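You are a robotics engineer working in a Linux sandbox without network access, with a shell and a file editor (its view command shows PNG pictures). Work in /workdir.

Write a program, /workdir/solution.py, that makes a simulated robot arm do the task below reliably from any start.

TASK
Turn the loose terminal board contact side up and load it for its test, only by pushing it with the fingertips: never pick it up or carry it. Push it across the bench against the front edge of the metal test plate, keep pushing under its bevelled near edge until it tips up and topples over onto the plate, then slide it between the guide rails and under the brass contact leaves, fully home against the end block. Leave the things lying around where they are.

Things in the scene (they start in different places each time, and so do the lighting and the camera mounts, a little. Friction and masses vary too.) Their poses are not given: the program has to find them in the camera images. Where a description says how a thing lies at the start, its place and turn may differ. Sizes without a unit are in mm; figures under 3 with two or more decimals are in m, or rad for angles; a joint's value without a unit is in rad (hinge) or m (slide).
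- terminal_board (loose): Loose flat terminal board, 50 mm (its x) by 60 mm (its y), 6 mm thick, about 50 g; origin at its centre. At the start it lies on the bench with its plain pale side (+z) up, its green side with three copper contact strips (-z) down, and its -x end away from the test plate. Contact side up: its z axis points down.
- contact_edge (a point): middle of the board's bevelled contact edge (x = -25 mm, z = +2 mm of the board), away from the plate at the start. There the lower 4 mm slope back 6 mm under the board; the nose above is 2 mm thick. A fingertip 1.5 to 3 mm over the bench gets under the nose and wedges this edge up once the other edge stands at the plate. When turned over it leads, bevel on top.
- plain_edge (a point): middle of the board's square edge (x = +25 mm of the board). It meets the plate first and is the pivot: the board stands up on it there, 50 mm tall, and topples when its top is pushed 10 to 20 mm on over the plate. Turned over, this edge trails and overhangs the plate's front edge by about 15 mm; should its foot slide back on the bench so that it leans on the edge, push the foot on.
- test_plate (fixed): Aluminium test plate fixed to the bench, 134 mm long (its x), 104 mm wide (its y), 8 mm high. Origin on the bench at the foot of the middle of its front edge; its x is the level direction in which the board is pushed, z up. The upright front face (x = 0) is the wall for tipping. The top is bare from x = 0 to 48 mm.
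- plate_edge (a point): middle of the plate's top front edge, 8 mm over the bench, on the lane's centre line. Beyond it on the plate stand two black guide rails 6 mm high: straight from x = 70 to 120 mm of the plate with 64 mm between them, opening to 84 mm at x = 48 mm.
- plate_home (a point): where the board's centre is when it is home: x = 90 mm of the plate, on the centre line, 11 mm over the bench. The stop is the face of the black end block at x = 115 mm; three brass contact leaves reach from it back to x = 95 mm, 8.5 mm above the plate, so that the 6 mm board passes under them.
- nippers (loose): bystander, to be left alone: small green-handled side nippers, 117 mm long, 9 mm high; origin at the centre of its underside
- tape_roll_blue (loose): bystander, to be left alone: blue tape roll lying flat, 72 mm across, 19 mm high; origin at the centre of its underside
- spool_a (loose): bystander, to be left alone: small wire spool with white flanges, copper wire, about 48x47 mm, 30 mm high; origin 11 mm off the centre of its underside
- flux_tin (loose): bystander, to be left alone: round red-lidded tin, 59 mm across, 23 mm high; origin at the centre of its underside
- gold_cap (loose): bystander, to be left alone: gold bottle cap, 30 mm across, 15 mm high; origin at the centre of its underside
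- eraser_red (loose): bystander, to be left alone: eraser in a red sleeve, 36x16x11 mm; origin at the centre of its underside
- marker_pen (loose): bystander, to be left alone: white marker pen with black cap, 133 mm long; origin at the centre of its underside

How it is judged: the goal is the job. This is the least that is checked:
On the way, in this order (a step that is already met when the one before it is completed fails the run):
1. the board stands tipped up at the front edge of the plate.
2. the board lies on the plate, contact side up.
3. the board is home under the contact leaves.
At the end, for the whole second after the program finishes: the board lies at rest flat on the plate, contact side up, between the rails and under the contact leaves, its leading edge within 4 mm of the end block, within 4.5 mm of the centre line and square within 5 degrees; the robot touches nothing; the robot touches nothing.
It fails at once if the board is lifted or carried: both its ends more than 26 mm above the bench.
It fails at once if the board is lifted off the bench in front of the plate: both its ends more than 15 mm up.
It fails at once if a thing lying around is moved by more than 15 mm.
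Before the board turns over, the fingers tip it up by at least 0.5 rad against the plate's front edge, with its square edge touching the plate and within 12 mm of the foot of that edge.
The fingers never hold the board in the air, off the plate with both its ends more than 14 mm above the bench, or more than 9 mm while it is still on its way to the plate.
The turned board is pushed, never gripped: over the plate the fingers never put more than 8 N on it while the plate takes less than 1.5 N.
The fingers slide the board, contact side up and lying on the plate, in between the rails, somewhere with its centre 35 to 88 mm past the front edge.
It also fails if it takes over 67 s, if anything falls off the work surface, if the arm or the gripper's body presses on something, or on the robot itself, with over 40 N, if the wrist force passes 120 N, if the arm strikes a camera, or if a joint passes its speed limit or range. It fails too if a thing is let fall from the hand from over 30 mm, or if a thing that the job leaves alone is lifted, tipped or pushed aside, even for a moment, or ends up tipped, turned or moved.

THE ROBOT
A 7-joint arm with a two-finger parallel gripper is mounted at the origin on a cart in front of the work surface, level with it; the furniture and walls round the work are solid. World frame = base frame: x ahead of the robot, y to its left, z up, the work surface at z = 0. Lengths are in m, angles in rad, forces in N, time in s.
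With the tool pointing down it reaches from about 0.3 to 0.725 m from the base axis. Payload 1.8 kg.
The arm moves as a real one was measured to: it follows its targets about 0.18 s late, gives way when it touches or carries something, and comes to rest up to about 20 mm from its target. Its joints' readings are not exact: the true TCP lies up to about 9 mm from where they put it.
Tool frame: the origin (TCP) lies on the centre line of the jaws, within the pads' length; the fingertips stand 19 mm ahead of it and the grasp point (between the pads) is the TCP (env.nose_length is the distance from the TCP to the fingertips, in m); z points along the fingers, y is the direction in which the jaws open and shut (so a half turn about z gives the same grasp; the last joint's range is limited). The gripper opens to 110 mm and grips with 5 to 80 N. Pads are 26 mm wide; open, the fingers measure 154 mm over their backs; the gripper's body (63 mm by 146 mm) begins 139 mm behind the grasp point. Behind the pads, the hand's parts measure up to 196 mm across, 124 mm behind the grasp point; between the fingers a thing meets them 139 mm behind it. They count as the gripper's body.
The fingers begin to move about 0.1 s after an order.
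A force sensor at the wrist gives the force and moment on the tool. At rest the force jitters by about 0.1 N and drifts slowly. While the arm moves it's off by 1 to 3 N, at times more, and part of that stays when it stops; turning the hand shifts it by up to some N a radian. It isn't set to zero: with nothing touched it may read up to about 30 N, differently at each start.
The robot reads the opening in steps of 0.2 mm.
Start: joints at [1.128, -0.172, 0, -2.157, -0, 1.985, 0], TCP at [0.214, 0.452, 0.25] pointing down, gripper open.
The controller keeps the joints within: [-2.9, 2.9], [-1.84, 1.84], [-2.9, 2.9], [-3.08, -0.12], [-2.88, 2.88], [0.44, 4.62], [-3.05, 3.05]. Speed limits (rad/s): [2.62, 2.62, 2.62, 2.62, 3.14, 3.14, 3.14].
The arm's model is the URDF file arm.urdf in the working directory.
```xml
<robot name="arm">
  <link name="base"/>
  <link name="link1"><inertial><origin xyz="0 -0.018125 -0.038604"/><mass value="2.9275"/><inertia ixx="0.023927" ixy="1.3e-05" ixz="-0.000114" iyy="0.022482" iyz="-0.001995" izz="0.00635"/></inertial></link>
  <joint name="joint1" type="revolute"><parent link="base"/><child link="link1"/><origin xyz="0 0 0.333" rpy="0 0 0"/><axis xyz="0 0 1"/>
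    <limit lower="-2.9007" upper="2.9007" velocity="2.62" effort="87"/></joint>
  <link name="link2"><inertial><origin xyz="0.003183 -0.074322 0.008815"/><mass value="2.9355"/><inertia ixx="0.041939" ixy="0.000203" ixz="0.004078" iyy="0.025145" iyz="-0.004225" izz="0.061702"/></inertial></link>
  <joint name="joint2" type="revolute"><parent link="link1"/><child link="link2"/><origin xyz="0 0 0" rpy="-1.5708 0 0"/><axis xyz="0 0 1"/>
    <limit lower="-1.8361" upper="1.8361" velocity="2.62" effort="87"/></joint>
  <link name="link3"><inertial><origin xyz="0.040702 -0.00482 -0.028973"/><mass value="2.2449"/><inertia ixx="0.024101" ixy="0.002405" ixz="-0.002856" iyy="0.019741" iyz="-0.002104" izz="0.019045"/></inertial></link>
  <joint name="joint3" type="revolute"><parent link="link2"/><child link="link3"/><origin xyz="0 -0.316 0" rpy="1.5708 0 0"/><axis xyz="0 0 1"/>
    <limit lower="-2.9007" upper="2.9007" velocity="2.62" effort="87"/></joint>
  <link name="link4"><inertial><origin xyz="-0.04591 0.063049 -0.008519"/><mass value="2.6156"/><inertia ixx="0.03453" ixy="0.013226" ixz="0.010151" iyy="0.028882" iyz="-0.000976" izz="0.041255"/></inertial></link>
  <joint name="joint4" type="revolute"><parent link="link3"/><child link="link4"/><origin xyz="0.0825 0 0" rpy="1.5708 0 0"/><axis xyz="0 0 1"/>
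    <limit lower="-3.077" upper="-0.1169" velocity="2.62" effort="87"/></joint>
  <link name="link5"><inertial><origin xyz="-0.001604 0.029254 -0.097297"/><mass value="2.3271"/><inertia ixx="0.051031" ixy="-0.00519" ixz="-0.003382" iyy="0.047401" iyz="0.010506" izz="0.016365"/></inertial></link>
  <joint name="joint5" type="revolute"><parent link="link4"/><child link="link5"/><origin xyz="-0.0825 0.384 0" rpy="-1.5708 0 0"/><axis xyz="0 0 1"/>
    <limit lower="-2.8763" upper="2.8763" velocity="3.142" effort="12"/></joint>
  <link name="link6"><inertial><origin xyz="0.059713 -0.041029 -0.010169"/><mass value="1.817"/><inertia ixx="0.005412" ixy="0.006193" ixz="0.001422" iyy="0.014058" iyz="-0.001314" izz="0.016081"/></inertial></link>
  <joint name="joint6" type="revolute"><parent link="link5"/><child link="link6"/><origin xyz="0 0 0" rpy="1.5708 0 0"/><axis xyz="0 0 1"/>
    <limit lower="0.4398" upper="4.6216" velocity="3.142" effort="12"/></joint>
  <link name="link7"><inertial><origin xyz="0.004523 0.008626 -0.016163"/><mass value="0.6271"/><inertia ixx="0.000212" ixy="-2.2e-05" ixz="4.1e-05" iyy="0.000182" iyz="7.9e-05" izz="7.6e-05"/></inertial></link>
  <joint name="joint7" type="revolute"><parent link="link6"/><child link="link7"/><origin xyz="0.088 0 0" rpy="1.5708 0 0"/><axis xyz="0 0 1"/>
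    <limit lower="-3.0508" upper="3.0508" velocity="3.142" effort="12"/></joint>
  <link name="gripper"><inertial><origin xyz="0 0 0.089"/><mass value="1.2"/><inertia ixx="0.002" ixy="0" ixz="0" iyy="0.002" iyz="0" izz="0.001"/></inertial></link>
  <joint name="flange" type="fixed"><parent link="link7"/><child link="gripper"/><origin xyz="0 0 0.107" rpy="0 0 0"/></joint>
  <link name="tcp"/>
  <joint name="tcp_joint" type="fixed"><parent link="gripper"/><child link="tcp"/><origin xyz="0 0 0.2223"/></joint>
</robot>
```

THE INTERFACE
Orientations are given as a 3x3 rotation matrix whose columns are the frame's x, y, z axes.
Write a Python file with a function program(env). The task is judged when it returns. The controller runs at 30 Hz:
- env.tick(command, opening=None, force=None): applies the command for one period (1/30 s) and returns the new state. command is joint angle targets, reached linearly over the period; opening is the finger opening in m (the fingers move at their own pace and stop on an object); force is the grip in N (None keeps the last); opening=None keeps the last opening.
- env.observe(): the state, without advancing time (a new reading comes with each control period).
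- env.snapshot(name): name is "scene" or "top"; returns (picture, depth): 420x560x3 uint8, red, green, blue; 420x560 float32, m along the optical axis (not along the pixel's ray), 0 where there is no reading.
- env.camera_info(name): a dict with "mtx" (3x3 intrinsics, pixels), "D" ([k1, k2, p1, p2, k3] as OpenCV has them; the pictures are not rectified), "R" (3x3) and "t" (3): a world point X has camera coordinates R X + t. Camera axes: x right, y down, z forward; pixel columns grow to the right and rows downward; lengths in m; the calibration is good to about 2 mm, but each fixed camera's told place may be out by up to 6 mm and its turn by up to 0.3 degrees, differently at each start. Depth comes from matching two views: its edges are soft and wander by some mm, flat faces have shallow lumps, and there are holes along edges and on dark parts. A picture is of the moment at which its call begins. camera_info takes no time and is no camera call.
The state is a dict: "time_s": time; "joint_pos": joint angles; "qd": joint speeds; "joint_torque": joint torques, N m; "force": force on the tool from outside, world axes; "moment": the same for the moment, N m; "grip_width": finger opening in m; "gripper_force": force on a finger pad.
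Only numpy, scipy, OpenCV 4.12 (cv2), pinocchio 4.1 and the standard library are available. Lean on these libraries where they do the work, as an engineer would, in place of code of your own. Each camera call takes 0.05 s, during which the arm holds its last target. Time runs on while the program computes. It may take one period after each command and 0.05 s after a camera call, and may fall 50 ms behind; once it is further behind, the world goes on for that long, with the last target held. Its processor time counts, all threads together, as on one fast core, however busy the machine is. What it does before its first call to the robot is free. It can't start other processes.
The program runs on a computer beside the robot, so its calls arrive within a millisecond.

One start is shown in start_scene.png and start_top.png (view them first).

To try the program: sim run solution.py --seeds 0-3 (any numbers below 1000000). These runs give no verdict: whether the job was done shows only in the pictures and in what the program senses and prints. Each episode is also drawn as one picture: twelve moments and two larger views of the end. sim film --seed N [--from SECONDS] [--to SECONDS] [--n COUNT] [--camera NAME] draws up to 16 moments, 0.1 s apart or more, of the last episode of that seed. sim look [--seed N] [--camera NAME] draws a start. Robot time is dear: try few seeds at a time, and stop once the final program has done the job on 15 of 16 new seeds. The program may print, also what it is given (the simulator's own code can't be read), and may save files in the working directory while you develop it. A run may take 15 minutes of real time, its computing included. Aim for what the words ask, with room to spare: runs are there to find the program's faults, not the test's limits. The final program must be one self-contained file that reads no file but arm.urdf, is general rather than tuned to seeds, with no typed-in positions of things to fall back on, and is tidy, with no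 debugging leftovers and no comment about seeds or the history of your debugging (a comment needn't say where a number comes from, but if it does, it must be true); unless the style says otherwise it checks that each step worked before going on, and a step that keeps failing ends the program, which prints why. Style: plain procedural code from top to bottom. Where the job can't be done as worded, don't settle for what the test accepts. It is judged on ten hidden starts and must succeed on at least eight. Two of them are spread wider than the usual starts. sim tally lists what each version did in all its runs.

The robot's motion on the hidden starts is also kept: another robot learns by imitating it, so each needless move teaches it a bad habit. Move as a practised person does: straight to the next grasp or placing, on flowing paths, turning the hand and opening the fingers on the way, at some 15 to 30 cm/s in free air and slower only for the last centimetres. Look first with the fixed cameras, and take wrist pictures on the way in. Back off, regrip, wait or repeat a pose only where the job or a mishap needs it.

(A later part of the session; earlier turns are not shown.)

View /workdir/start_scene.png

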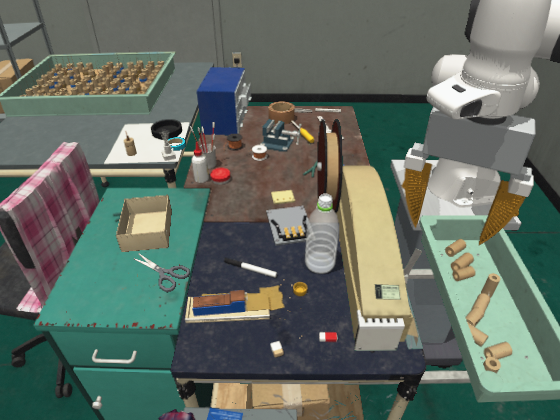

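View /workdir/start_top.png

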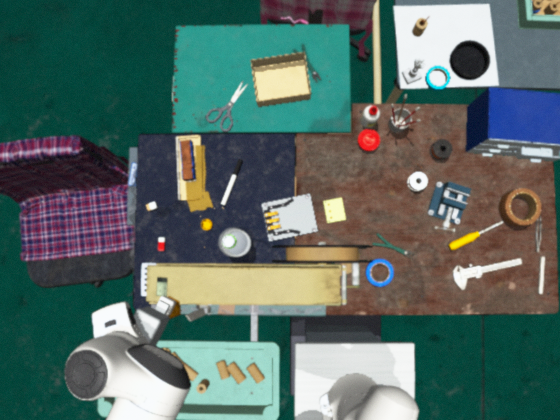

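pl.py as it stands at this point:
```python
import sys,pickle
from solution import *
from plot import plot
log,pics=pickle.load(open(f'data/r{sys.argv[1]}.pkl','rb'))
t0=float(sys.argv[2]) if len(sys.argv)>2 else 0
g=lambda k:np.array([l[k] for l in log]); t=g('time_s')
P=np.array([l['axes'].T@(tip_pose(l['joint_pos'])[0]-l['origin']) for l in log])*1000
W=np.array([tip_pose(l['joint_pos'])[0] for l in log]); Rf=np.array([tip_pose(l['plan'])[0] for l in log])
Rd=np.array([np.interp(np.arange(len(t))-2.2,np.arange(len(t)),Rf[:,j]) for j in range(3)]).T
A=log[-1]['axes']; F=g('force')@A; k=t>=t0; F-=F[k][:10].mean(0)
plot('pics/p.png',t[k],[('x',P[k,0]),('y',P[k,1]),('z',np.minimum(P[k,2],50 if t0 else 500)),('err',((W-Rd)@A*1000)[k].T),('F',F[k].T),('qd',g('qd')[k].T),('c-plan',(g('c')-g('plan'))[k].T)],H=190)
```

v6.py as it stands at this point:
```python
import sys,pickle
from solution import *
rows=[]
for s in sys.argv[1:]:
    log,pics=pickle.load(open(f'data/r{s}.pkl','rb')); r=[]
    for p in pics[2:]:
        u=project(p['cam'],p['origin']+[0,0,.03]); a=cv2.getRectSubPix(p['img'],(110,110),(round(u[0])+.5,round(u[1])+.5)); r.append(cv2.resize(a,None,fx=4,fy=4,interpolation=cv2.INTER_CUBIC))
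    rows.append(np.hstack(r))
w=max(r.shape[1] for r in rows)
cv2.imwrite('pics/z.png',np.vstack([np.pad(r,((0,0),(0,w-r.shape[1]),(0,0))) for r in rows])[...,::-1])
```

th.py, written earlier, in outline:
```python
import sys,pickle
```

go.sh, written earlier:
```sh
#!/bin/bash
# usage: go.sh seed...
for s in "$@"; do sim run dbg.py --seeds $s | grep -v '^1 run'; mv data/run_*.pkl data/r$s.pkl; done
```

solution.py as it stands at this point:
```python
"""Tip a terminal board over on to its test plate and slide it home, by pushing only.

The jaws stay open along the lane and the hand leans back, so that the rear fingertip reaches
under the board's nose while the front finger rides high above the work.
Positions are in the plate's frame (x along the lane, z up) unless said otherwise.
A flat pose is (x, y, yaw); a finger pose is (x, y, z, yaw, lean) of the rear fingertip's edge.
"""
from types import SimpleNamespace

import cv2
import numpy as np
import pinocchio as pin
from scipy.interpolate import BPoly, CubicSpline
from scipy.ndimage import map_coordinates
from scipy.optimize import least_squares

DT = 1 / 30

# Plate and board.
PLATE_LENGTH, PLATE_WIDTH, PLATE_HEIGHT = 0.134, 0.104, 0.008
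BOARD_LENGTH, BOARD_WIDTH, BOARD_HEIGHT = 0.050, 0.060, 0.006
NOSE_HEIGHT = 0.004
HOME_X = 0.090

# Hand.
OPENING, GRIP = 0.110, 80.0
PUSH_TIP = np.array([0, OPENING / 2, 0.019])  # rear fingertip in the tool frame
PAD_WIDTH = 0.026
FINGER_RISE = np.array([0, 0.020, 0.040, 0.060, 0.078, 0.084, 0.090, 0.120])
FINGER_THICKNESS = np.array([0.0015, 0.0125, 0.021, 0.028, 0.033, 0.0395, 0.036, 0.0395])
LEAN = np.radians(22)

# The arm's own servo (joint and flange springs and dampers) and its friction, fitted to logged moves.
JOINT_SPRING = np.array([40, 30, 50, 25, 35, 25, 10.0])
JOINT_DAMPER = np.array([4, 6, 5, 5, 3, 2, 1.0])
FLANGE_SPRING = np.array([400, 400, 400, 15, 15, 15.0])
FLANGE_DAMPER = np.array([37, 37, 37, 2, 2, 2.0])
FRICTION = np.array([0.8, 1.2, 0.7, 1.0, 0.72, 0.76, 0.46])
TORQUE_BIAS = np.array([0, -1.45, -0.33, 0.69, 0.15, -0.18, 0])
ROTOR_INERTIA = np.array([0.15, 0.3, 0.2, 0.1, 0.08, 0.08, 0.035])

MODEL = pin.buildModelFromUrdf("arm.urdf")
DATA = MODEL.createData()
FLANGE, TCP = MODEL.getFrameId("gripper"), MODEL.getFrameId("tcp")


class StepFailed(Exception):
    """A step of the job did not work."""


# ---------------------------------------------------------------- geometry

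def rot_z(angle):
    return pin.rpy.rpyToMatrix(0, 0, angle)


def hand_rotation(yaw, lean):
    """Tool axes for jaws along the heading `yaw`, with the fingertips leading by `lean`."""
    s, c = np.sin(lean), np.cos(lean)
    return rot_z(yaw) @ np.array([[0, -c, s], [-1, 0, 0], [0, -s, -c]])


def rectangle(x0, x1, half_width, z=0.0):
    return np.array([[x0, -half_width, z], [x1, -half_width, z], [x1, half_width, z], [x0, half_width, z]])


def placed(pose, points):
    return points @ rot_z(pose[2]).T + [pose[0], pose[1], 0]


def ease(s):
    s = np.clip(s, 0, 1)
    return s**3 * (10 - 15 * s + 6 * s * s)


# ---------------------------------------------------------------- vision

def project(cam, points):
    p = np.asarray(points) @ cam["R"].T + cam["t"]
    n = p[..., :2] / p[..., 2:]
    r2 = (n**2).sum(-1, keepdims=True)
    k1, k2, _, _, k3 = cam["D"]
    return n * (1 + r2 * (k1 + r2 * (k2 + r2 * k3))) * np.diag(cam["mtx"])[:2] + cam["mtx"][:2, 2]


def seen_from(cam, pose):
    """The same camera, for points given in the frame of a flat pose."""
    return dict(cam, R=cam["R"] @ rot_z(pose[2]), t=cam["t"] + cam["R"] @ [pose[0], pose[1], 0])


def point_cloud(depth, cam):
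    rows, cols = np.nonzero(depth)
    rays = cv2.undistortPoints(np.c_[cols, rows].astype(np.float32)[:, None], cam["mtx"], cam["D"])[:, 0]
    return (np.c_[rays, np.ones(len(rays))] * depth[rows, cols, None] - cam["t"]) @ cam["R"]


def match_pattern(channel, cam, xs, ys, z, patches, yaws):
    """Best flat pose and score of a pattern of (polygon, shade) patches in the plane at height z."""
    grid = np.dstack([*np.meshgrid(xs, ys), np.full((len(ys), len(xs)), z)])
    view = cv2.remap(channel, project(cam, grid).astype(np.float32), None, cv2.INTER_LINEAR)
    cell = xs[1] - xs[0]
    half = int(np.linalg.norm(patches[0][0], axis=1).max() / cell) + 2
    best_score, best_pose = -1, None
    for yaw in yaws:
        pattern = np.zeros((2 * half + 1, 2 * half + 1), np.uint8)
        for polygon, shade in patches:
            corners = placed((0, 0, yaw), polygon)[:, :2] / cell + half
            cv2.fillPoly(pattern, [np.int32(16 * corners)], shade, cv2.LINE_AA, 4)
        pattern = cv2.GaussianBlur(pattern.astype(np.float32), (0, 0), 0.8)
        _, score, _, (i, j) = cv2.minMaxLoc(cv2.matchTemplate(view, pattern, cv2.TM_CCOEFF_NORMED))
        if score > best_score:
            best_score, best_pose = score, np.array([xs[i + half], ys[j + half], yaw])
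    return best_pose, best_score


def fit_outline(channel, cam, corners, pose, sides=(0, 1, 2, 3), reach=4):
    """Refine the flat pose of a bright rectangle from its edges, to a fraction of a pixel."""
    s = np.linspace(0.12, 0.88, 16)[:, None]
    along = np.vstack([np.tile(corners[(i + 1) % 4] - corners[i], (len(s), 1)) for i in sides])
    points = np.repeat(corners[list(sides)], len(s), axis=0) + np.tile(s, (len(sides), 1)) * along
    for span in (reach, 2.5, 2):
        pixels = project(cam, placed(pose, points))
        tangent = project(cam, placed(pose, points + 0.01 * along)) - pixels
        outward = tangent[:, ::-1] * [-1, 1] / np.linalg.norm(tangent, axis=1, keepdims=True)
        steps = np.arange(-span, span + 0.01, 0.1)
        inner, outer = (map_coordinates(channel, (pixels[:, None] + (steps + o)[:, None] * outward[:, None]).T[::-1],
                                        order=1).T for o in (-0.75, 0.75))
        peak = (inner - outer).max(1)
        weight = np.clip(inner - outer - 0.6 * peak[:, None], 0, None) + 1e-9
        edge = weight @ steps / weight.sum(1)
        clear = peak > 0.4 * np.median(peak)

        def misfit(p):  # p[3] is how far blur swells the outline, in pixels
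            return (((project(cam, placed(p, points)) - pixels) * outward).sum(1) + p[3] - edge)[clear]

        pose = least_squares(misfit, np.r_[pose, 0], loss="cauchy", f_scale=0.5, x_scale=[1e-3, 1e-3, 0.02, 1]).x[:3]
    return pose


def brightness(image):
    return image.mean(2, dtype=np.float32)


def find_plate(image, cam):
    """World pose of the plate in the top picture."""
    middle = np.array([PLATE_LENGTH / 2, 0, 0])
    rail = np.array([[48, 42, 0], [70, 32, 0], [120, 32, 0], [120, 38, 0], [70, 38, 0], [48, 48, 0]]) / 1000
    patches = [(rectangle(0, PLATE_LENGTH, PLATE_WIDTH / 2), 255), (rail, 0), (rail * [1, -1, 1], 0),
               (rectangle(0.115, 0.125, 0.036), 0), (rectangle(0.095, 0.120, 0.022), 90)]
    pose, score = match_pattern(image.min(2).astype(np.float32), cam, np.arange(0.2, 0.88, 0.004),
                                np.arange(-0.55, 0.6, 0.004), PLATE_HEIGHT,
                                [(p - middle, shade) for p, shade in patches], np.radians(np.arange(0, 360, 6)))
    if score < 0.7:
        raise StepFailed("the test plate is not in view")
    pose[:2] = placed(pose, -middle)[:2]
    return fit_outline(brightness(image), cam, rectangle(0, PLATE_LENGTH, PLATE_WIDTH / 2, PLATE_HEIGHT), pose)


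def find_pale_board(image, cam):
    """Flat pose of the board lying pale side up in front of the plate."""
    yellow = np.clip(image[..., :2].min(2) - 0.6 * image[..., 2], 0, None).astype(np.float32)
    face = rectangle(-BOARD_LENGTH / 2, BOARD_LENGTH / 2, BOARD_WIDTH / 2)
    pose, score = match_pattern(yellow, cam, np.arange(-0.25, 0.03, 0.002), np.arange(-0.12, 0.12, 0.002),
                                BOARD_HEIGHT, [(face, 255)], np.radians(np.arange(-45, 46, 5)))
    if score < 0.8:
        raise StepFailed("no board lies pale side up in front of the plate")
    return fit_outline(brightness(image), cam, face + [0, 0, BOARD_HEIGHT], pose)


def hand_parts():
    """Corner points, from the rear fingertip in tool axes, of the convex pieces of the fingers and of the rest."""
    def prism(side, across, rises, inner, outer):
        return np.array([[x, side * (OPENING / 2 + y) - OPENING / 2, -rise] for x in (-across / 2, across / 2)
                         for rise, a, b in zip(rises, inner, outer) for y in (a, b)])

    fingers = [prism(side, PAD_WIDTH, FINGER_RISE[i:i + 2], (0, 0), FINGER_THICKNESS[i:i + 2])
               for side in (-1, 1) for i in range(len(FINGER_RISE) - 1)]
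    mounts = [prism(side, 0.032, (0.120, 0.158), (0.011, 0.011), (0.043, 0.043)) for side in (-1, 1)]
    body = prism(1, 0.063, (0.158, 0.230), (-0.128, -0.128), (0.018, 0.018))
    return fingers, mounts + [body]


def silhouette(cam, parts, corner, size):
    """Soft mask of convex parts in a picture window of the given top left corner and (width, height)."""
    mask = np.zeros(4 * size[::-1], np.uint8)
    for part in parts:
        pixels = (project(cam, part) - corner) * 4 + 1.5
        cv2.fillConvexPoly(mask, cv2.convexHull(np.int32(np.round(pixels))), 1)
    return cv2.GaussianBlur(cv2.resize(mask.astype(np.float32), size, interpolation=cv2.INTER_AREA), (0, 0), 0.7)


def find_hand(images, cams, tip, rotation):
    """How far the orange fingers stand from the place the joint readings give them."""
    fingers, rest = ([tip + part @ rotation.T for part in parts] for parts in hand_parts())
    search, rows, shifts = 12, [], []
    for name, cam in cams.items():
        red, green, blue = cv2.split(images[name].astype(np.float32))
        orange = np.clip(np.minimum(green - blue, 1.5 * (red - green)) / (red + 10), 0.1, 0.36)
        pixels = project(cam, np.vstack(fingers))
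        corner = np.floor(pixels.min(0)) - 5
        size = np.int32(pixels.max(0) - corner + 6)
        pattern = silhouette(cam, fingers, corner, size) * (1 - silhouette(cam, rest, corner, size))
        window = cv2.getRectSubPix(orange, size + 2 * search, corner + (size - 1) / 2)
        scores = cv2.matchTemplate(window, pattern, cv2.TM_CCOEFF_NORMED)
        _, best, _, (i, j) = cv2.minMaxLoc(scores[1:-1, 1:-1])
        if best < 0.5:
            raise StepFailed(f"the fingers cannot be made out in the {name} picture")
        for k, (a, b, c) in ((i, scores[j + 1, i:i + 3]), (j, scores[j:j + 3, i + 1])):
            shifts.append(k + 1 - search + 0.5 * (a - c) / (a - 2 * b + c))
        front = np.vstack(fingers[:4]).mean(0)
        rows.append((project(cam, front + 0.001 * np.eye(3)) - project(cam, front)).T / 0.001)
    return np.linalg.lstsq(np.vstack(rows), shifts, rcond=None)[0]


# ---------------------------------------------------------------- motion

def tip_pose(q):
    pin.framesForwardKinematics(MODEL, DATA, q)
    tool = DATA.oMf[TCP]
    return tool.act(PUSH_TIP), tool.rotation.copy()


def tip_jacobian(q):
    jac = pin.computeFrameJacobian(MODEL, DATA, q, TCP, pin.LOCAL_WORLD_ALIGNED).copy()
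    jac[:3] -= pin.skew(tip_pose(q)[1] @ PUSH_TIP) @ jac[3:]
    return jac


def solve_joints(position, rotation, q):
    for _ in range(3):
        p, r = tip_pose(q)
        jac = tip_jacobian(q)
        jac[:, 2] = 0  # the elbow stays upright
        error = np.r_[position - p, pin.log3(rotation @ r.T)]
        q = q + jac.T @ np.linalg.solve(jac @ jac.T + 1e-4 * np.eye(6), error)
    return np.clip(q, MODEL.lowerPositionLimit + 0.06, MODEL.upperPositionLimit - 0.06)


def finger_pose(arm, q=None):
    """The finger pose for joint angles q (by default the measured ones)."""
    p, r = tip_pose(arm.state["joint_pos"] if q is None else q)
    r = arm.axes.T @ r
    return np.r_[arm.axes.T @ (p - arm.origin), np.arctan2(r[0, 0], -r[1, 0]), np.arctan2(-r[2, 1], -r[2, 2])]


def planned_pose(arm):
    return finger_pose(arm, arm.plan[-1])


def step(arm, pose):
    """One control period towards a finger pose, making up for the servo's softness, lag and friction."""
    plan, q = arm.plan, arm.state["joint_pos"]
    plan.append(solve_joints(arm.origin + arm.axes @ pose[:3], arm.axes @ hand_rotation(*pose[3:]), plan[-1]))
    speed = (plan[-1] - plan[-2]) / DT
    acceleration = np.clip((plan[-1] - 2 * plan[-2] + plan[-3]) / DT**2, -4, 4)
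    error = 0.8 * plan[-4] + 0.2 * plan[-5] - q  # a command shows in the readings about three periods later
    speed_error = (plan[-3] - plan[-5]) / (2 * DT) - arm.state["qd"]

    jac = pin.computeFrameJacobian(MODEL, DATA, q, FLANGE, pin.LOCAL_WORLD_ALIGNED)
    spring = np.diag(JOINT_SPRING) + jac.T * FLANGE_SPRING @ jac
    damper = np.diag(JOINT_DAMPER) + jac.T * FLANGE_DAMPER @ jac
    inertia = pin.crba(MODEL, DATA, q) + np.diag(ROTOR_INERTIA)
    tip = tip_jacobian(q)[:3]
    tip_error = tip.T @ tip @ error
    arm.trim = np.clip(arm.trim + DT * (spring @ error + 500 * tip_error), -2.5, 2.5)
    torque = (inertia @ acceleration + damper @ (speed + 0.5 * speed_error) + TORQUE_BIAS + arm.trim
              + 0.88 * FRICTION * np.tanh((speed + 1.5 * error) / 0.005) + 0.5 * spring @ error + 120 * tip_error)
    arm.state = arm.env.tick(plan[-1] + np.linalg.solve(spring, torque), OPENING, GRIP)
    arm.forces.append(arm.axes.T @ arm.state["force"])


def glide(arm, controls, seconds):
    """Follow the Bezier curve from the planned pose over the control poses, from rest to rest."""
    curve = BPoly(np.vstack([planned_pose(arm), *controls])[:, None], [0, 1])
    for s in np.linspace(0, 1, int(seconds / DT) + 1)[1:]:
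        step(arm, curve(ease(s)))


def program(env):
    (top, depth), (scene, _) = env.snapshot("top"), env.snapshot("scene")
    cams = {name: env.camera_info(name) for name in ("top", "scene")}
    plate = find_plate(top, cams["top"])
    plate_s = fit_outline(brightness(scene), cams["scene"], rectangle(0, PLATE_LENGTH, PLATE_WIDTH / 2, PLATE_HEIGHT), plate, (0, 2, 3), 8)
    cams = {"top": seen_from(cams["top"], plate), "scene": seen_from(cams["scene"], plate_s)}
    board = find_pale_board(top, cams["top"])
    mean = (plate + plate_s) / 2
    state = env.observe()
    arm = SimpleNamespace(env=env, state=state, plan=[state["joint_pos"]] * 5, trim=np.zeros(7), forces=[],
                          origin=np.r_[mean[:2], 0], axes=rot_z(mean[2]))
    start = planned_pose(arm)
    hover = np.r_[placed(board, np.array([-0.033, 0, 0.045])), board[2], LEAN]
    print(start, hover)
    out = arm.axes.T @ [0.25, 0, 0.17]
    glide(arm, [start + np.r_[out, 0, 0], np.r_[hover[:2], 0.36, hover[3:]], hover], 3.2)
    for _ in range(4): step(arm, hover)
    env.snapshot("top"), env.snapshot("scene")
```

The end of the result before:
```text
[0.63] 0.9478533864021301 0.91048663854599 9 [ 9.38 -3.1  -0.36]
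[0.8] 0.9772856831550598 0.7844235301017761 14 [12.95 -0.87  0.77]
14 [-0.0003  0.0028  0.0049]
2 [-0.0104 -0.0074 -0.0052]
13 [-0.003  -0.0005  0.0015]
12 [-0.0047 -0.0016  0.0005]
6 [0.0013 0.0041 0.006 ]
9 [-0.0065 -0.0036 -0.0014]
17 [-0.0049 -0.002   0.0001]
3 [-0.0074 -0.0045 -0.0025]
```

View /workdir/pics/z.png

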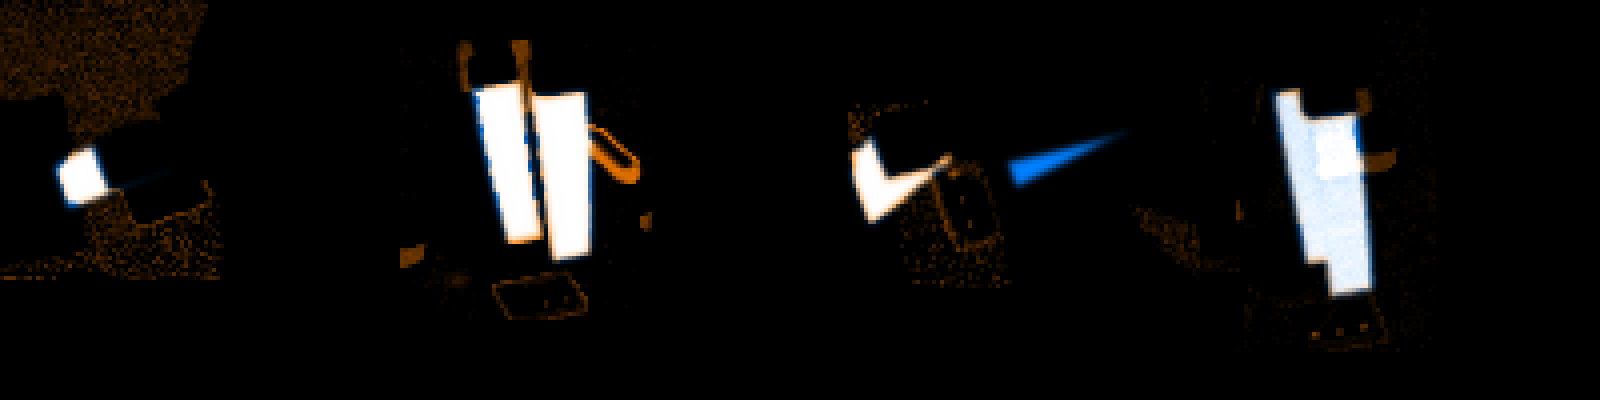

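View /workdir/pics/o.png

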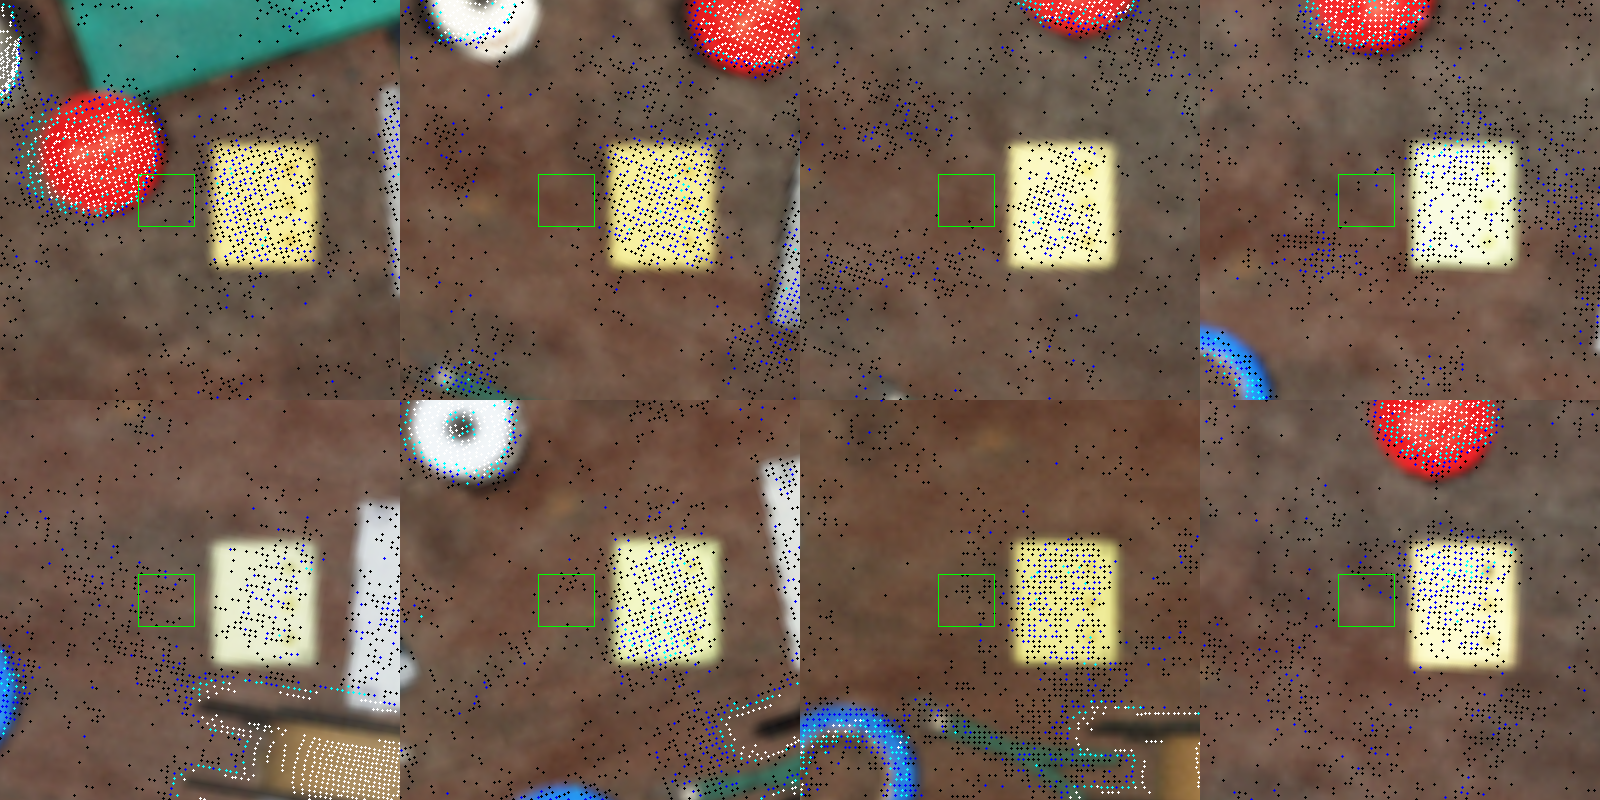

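```bash
cd /workdir; python - <<'E'
s=open('solution.py').read()
s=s[:s.index('def glide(')]
s=s.replace('''        pixels = project(cam, np.vstack(fingers))
''','''        shown = front_finger if name == "top" else fingers  # from above the arm hides the rear finger
        pixels = project(cam, np.vstack(shown))
''').replace("silhouette(cam, fingers, corner, size) * (1","silhouette(cam, shown, corner, size) * (1")
s=s.replace("    search, rows, shifts = 12, [], []\n","    front_finger = fingers[:len(fingers) // 2]\n    middle = np.vstack(front_finger).mean(0)\n    search, rows, shifts = 14, [], []\n")
s=s.replace('''        front = np.vstack(fingers[:4]).mean(0)
        rows.append((project(cam, front + 0.001 * np.eye(3)) - project(cam, front)).T / 0.001)''','''        rows.append((project(cam, middle + 0.001 * np.eye(3)) - project(cam, middle)).T / 0.001)''')
s+='''def follow(arm, path, speed, until=None, end_speed=0.0):
    """Run along a densely sampled path of finger poses at `speed` (one value, or one for each pose).

    Starts at the present speed and keeps the acceleration gentle. Returns True if `until` cut it short.
    """
    gaps = np.linalg.norm(np.diff(path, axis=0) * [1, 1, 1, 0.05, 0.05], axis=1) + 1e-9
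    limit = np.broadcast_to(speed, len(path)).astype(float)
    limit[0], limit[-1] = arm.speed, end_speed
    for i, gap in enumerate(gaps):
        limit[i + 1] = min(limit[i + 1], np.sqrt(limit[i]**2 + 2 * ACCELERATION * gap))
    for i, gap in reversed(list(enumerate(gaps))):
        limit[i] = min(limit[i], np.sqrt(limit[i + 1]**2 + 2 * ACCELERATION * gap))
    times = np.r_[0, np.cumsum(2 * gaps / (limit[1:] + limit[:-1]))]
    for t in np.linspace(0, times[-1], int(times[-1] / DT) + 2)[1:]:
        step(arm, np.array([np.interp(t, times, column) for column in path.T]))
        arm.speed = np.interp(t, times, limit)
        if until and until():
            arm.speed = 0.0
            return True
    return False


def curve(arm, *controls):
    """The Bezier path from the planned pose over the control poses."""
    return BPoly(np.vstack([planned_pose(arm), *controls])[:, None], [0, 1])(ease(np.linspace(0, 1, 200)))


def settle(arm, periods=3):
    pose = planned_pose(arm)
    for _ in range(periods):
        step(arm, pose)


def force_rise(arm, axis):
    """How much the wrist force along an axis has changed in the last few tenths of a second."""
    forces = np.array(arm.forces[-18:])[:, axis]
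    return forces[-2:].mean() - np.median(forces[:-6])


# ---------------------------------------------------------------- the steps of the job

def plan_landing(board, cloud):
    """Finger pose on the bench behind the board, placed to steer it to the lane and to clear its neighbours."""
    travel = max(-board[0] - BOARD_LENGTH / 2, 0.015)
    drift = np.clip(-board[1] / travel, -MAX_DRIFT, MAX_DRIFT)
    wanted_side = np.clip(-0.6 * (0.025 * (drift - board[2] / 2) - 0.021**2 * board[2] / travel), -0.007, 0.007)

    points = (cloud - [board[0], board[1], 0]) @ rot_z(board[2])
    points = points[(np.abs(points[:, 0] + 0.1) < 0.072) & (np.abs(points[:, 1]) < 0.06)]
    points[:, 2] -= np.percentile(points[:, 2], 30)
    near = cKDTree(points[:, :2]).query(points[:, :2], 12)[1]
    raised = np.median(points[near[:, :5], 2], axis=1) > 0.012
    x, y, height = points[raised, 0], points[raised, 1], points[near, 2].max(1)[raised]

    def merit(option):
        gap, side, lean = option
        back_height = FINGER_RISE * np.cos(lean) - FINGER_THICKNESS * np.sin(lean)
        back_reach = FINGER_RISE * np.sin(lean) + FINGER_THICKNESS * np.cos(lean)
        behind = -BOARD_LENGTH / 2 - gap - np.interp(height, back_height, back_reach) - x
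        clearance = np.maximum(behind, np.abs(y - side) - PAD_WIDTH / 2).min(initial=0.008)
        return clearance + 0.7 * gap + 0.005 * lean - 0.2 * abs(side - wanted_side)

    sides = np.r_[wanted_side, np.linspace(-0.008, 0.008, 9)]
    gap, side, lean = max(itertools.product((0.004, 0.007), sides, np.linspace(MIN_LEAN, LEAN, 4)), key=merit)
    return np.r_[placed(board, np.array([-BOARD_LENGTH / 2 - gap, side, 0])), board[2], lean]


def approach(arm, hover):
    start = planned_pose(arm)
    out = arm.axes.T @ [0.25, 0, 0.17]
    follow(arm, curve(arm, start + np.r_[out, 0, 0], np.r_[hover[:2], 0.36, hover[3:]], hover), 0.30)
    settle(arm)


def locate_hand(arm, cams):
    """Tie the joint readings to the plate by seeing where the fingers stand."""
    tip, rotation = tip_pose(arm.state["joint_pos"])
    images = {name: arm.env.snapshot(name)[0] for name in cams}
    arm.origin = arm.origin - arm.axes @ find_hand(images, cams, arm.axes.T @ (tip - arm.origin), arm.axes.T @ rotation)
    arm.state = arm.env.observe()


def touch_bench(arm, landing):
    """Come down behind the board until the fingertip feels the bench, and take that as zero height."""
    up = np.array([0, 0, 1, 0, 0])
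    path = curve(arm, landing + 0.03 * up, landing + 0.02 * up, landing + 0.01 * up, landing - 0.012 * up)
    speed = np.interp(path[:, 2], (0.005, 0.03), (0.015, 0.10))
    if not follow(arm, path, speed, until=lambda: finger_pose(arm)[2] < 0.012 and force_rise(arm, 2) > 1.3):
        raise StepFailed("the fingertip did not feel the bench")
    height = finger_pose(arm)[2]
    arm.origin = arm.origin + [0, 0, height]
    return np.array([height])


def push_to_plate(arm, board):
    """Push the board to the plate, steering it square and on to the centre line, until it is felt to stop."""
    start = planned_pose(arm)
    side = ((start[:3] - [board[0], board[1], 0]) @ rot_z(board[2]))[1]
    travel = max(-board[0] - BOARD_LENGTH / 2 - 0.002, 0.001)
    shift = np.clip(-board[1], -MAX_DRIFT * travel, MAX_DRIFT * travel)
    contact = np.array([-BOARD_LENGTH / 2 + (NOSE_HEIGHT - SKIM) * np.tan(LEAN), side, SKIM])
    path = [curve(arm, np.r_[start[:2], SKIM, start[3:]], np.r_[placed(board, contact), start[3:]])]
    for x in np.arange(board[0] + 0.0005, -BOARD_LENGTH / 2 + 0.014, 0.0005):
        s = min((x - board[0]) / travel, 1)
        pose = (x, board[1] + s * shift, (1 - s) * board[2])
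        path.append(np.r_[placed(pose, contact), pose[2], start[4] + s * (LEAN - start[4])])
    path = gaussian_filter1d(np.vstack(path), 3, axis=0, mode="nearest")
    speed = np.interp(path[:, 0], (-0.068, -0.054), (0.05, 0.02))
    if not follow(arm, path, speed, until=lambda: force_rise(arm, 0) < -1.8 and finger_pose(arm)[0] > -0.057):
        raise StepFailed("the board was not felt to meet the plate")
    return finger_pose(arm)


def tip_over(arm):
    """Keep pressing under the nose while rising about the board's square edge, then push its top over the plate."""
    start = planned_pose(arm)
    angle = np.linspace(0, np.radians(40), 40)
    arc = np.c_[start[0] + BOARD_LENGTH * (1 - np.cos(angle)), start[2] + BOARD_LENGTH * np.sin(angle)]
    onward = np.linspace(arc[-1], [0.010, arc[-1, 1]], 55)[1:]
    path = np.tile(start, (len(arc) + len(onward), 1))
    path[:, [0, 2]] = np.vstack([arc, onward])
    path = gaussian_filter1d(np.pad(path, ((12, 12), (0, 0)), "edge"), 4, axis=0, mode="nearest")
    follow(arm, path, 0.045)


def program(env):
    (top, depth), (scene, _) = env.snapshot("top"), env.snapshot("scene")
    cams = {name: env.camera_info(name) for name in ("top", "scene")}
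    plate = find_plate(top, cams["top"])
    plate_s = fit_outline(brightness(scene), cams["scene"], rectangle(0, PLATE_LENGTH, PLATE_WIDTH / 2, PLATE_HEIGHT), plate, (0, 2, 3), 8)
    cams = {"top": seen_from(cams["top"], plate), "scene": seen_from(cams["scene"], plate_s)}
    board = find_pale_board(top, cams["top"])
    landing = plan_landing(board, point_cloud(depth, cams["top"]))
    mean = (plate + plate_s) / 2
    state = env.observe()
    arm = SimpleNamespace(env=env, state=state, plan=[state["joint_pos"]] * 5, trim=np.zeros(7), forces=[], speed=0.0,
                          origin=np.r_[mean[:2], 0], axes=rot_z(mean[2]))
    approach(arm, landing + [0, 0, 0.045, 0, 0])
    locate_hand(arm, cams)
    touch_bench(arm, landing)
    push_to_plate(arm, board)
    tip_over(arm)
    p = planned_pose(arm)
    follow(arm, curve(arm, np.r_[-0.035, 0, p[2], 0, LEAN]), 0.12)
    settle(arm)
    env.snapshot("top"), env.snapshot("scene")
'''
s=s.replace("from types import","import itertools\nfrom types import").replace("import BPoly, CubicSpline","import BPoly").replace("import map_coordinates","import gaussian_filter1d, map_coordinates").replace("import least_squares\n","import least_squares\nfrom scipy.spatial import cKDTree\n")
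s=s.replace("LEAN = np.radians(22)\n","""
# Way of working.
LEAN, MIN_LEAN = np.radians(22), np.radians(10)
SKIM = 0.0015  # height of the fingertip over the bench while it pushes
MAX_DRIFT = 0.4  # sideways travel per unit of forward travel that a pushed board follows
ACCELERATION = 0.45
""")
open('solution.py','w').write(s)
E
./go.sh 1; python pl.py 1 3.5; python v6.py 1; sim film --seed 1 --from 5 --to 10.5 --n 16 --camera scene
```

View /workdir/pics/z.png

View /workdir/pics/p.png

```text
seed 1: ran (10.39 s, 0.16 s of it while the program computed)
  peaks (forces smoothed over 0.04 s; joint_speed as a share of its limit): {'wrist_N': 4.1, 'joint_speed': 0.26}
  printed:
    0.17 find_plate [ 525.   109.9 1783.1] cpu 0.06
    0.17 find_pale_board [-65.1  -4.2   1.8] 
    0.26 plan_landing [-97.1  -5.8   0.    1.8 384. ] 
    3.59 find_hand [11.3 -1.  -1.5] 
    4.89 touch_bench [-0.5] cpu 0.05
    6.36 push_to_plate [-50.8  -1.9   0.9  -0.6 381.2] cpu 0.06
    8.22 tip_over None cpu 0.07
seed 1 drawn, picture: /workdir/pics/film_30_1.png
picture: /workdir/pics/part_0_1.png
```

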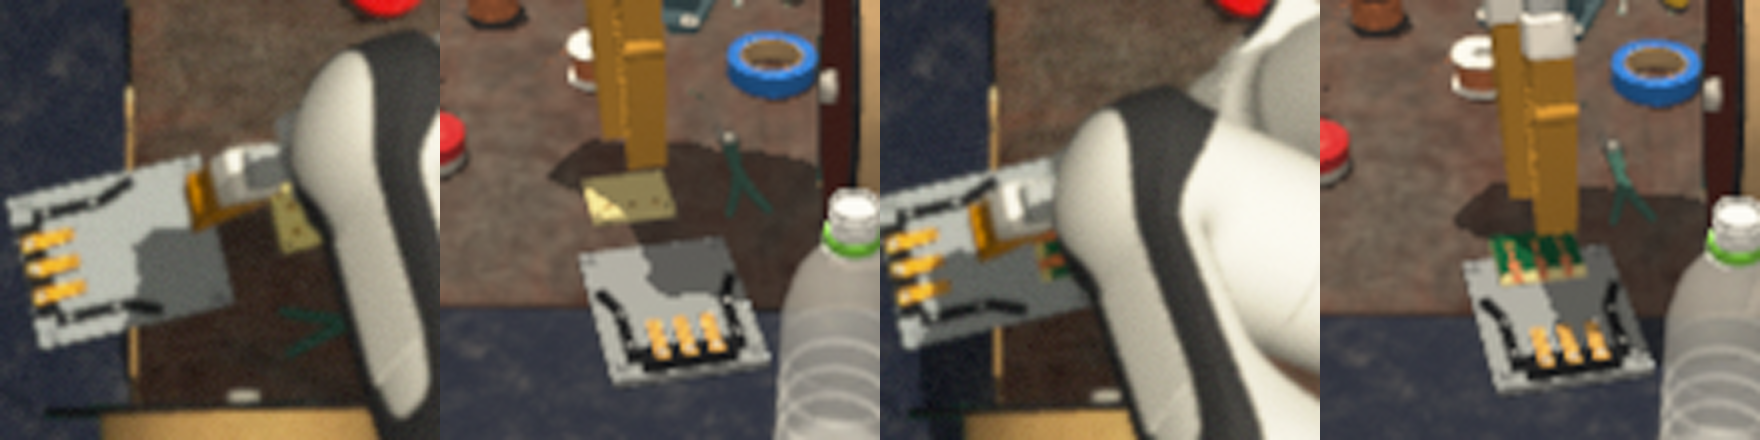

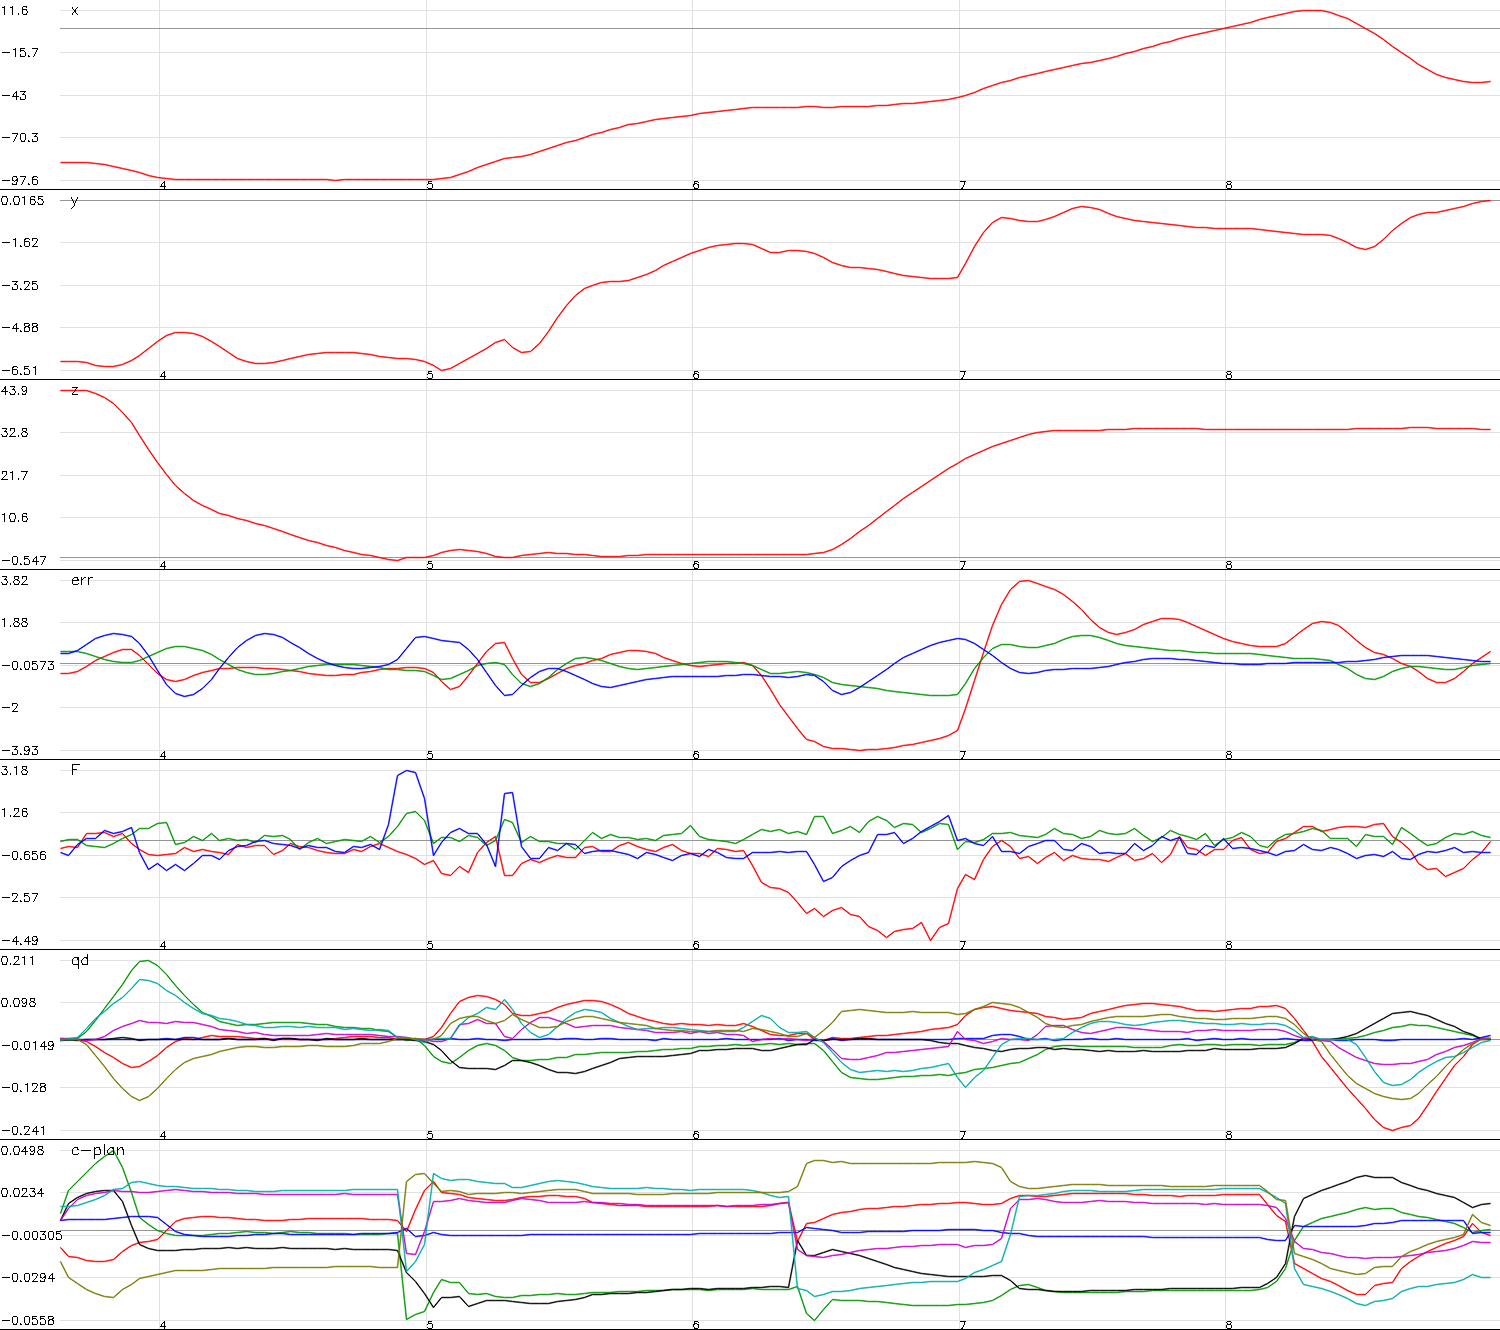

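View /workdir/pics/part_0_1.png

```bash
cd /workdir; cat > v7.py <<'E'
import sys,pickle
from th import *
T=[]
for s in sys.argv[1:]:
    log,pics=pickle.load(open(f'data/r{s}.pkl','rb')); cams=setup(pics)
    for p in pics[4:]:
        if p['name']!='scene': continue
        c=cams['scene']; u=np.round(project(c,[.05,0,.01])); a=cv2.getRectSubPix(p['img'],(65,61),u); a=cv2.resize(a,None,fx=10,fy=10,interpolation=0)
        for r in (rectangle(0,.134,.052,.008),rectangle(-.015,.035,.03,.014),rectangle(.065,.115,.03,.014)):
            cv2.polylines(a,[np.int32((project(c,r)-u+[32.5,30.5])*10)],True,(255,0,255))
        T.append(a)
while len(T)%3: T.append(T[0]*0)
cv2.imwrite('pics/z.png',np.vstack([np.hstack(T[i:i+3]) for i in range(0,len(T),3)])[...,::-1])
E
python v7.py 1
```

View /workdir/pics/z.png

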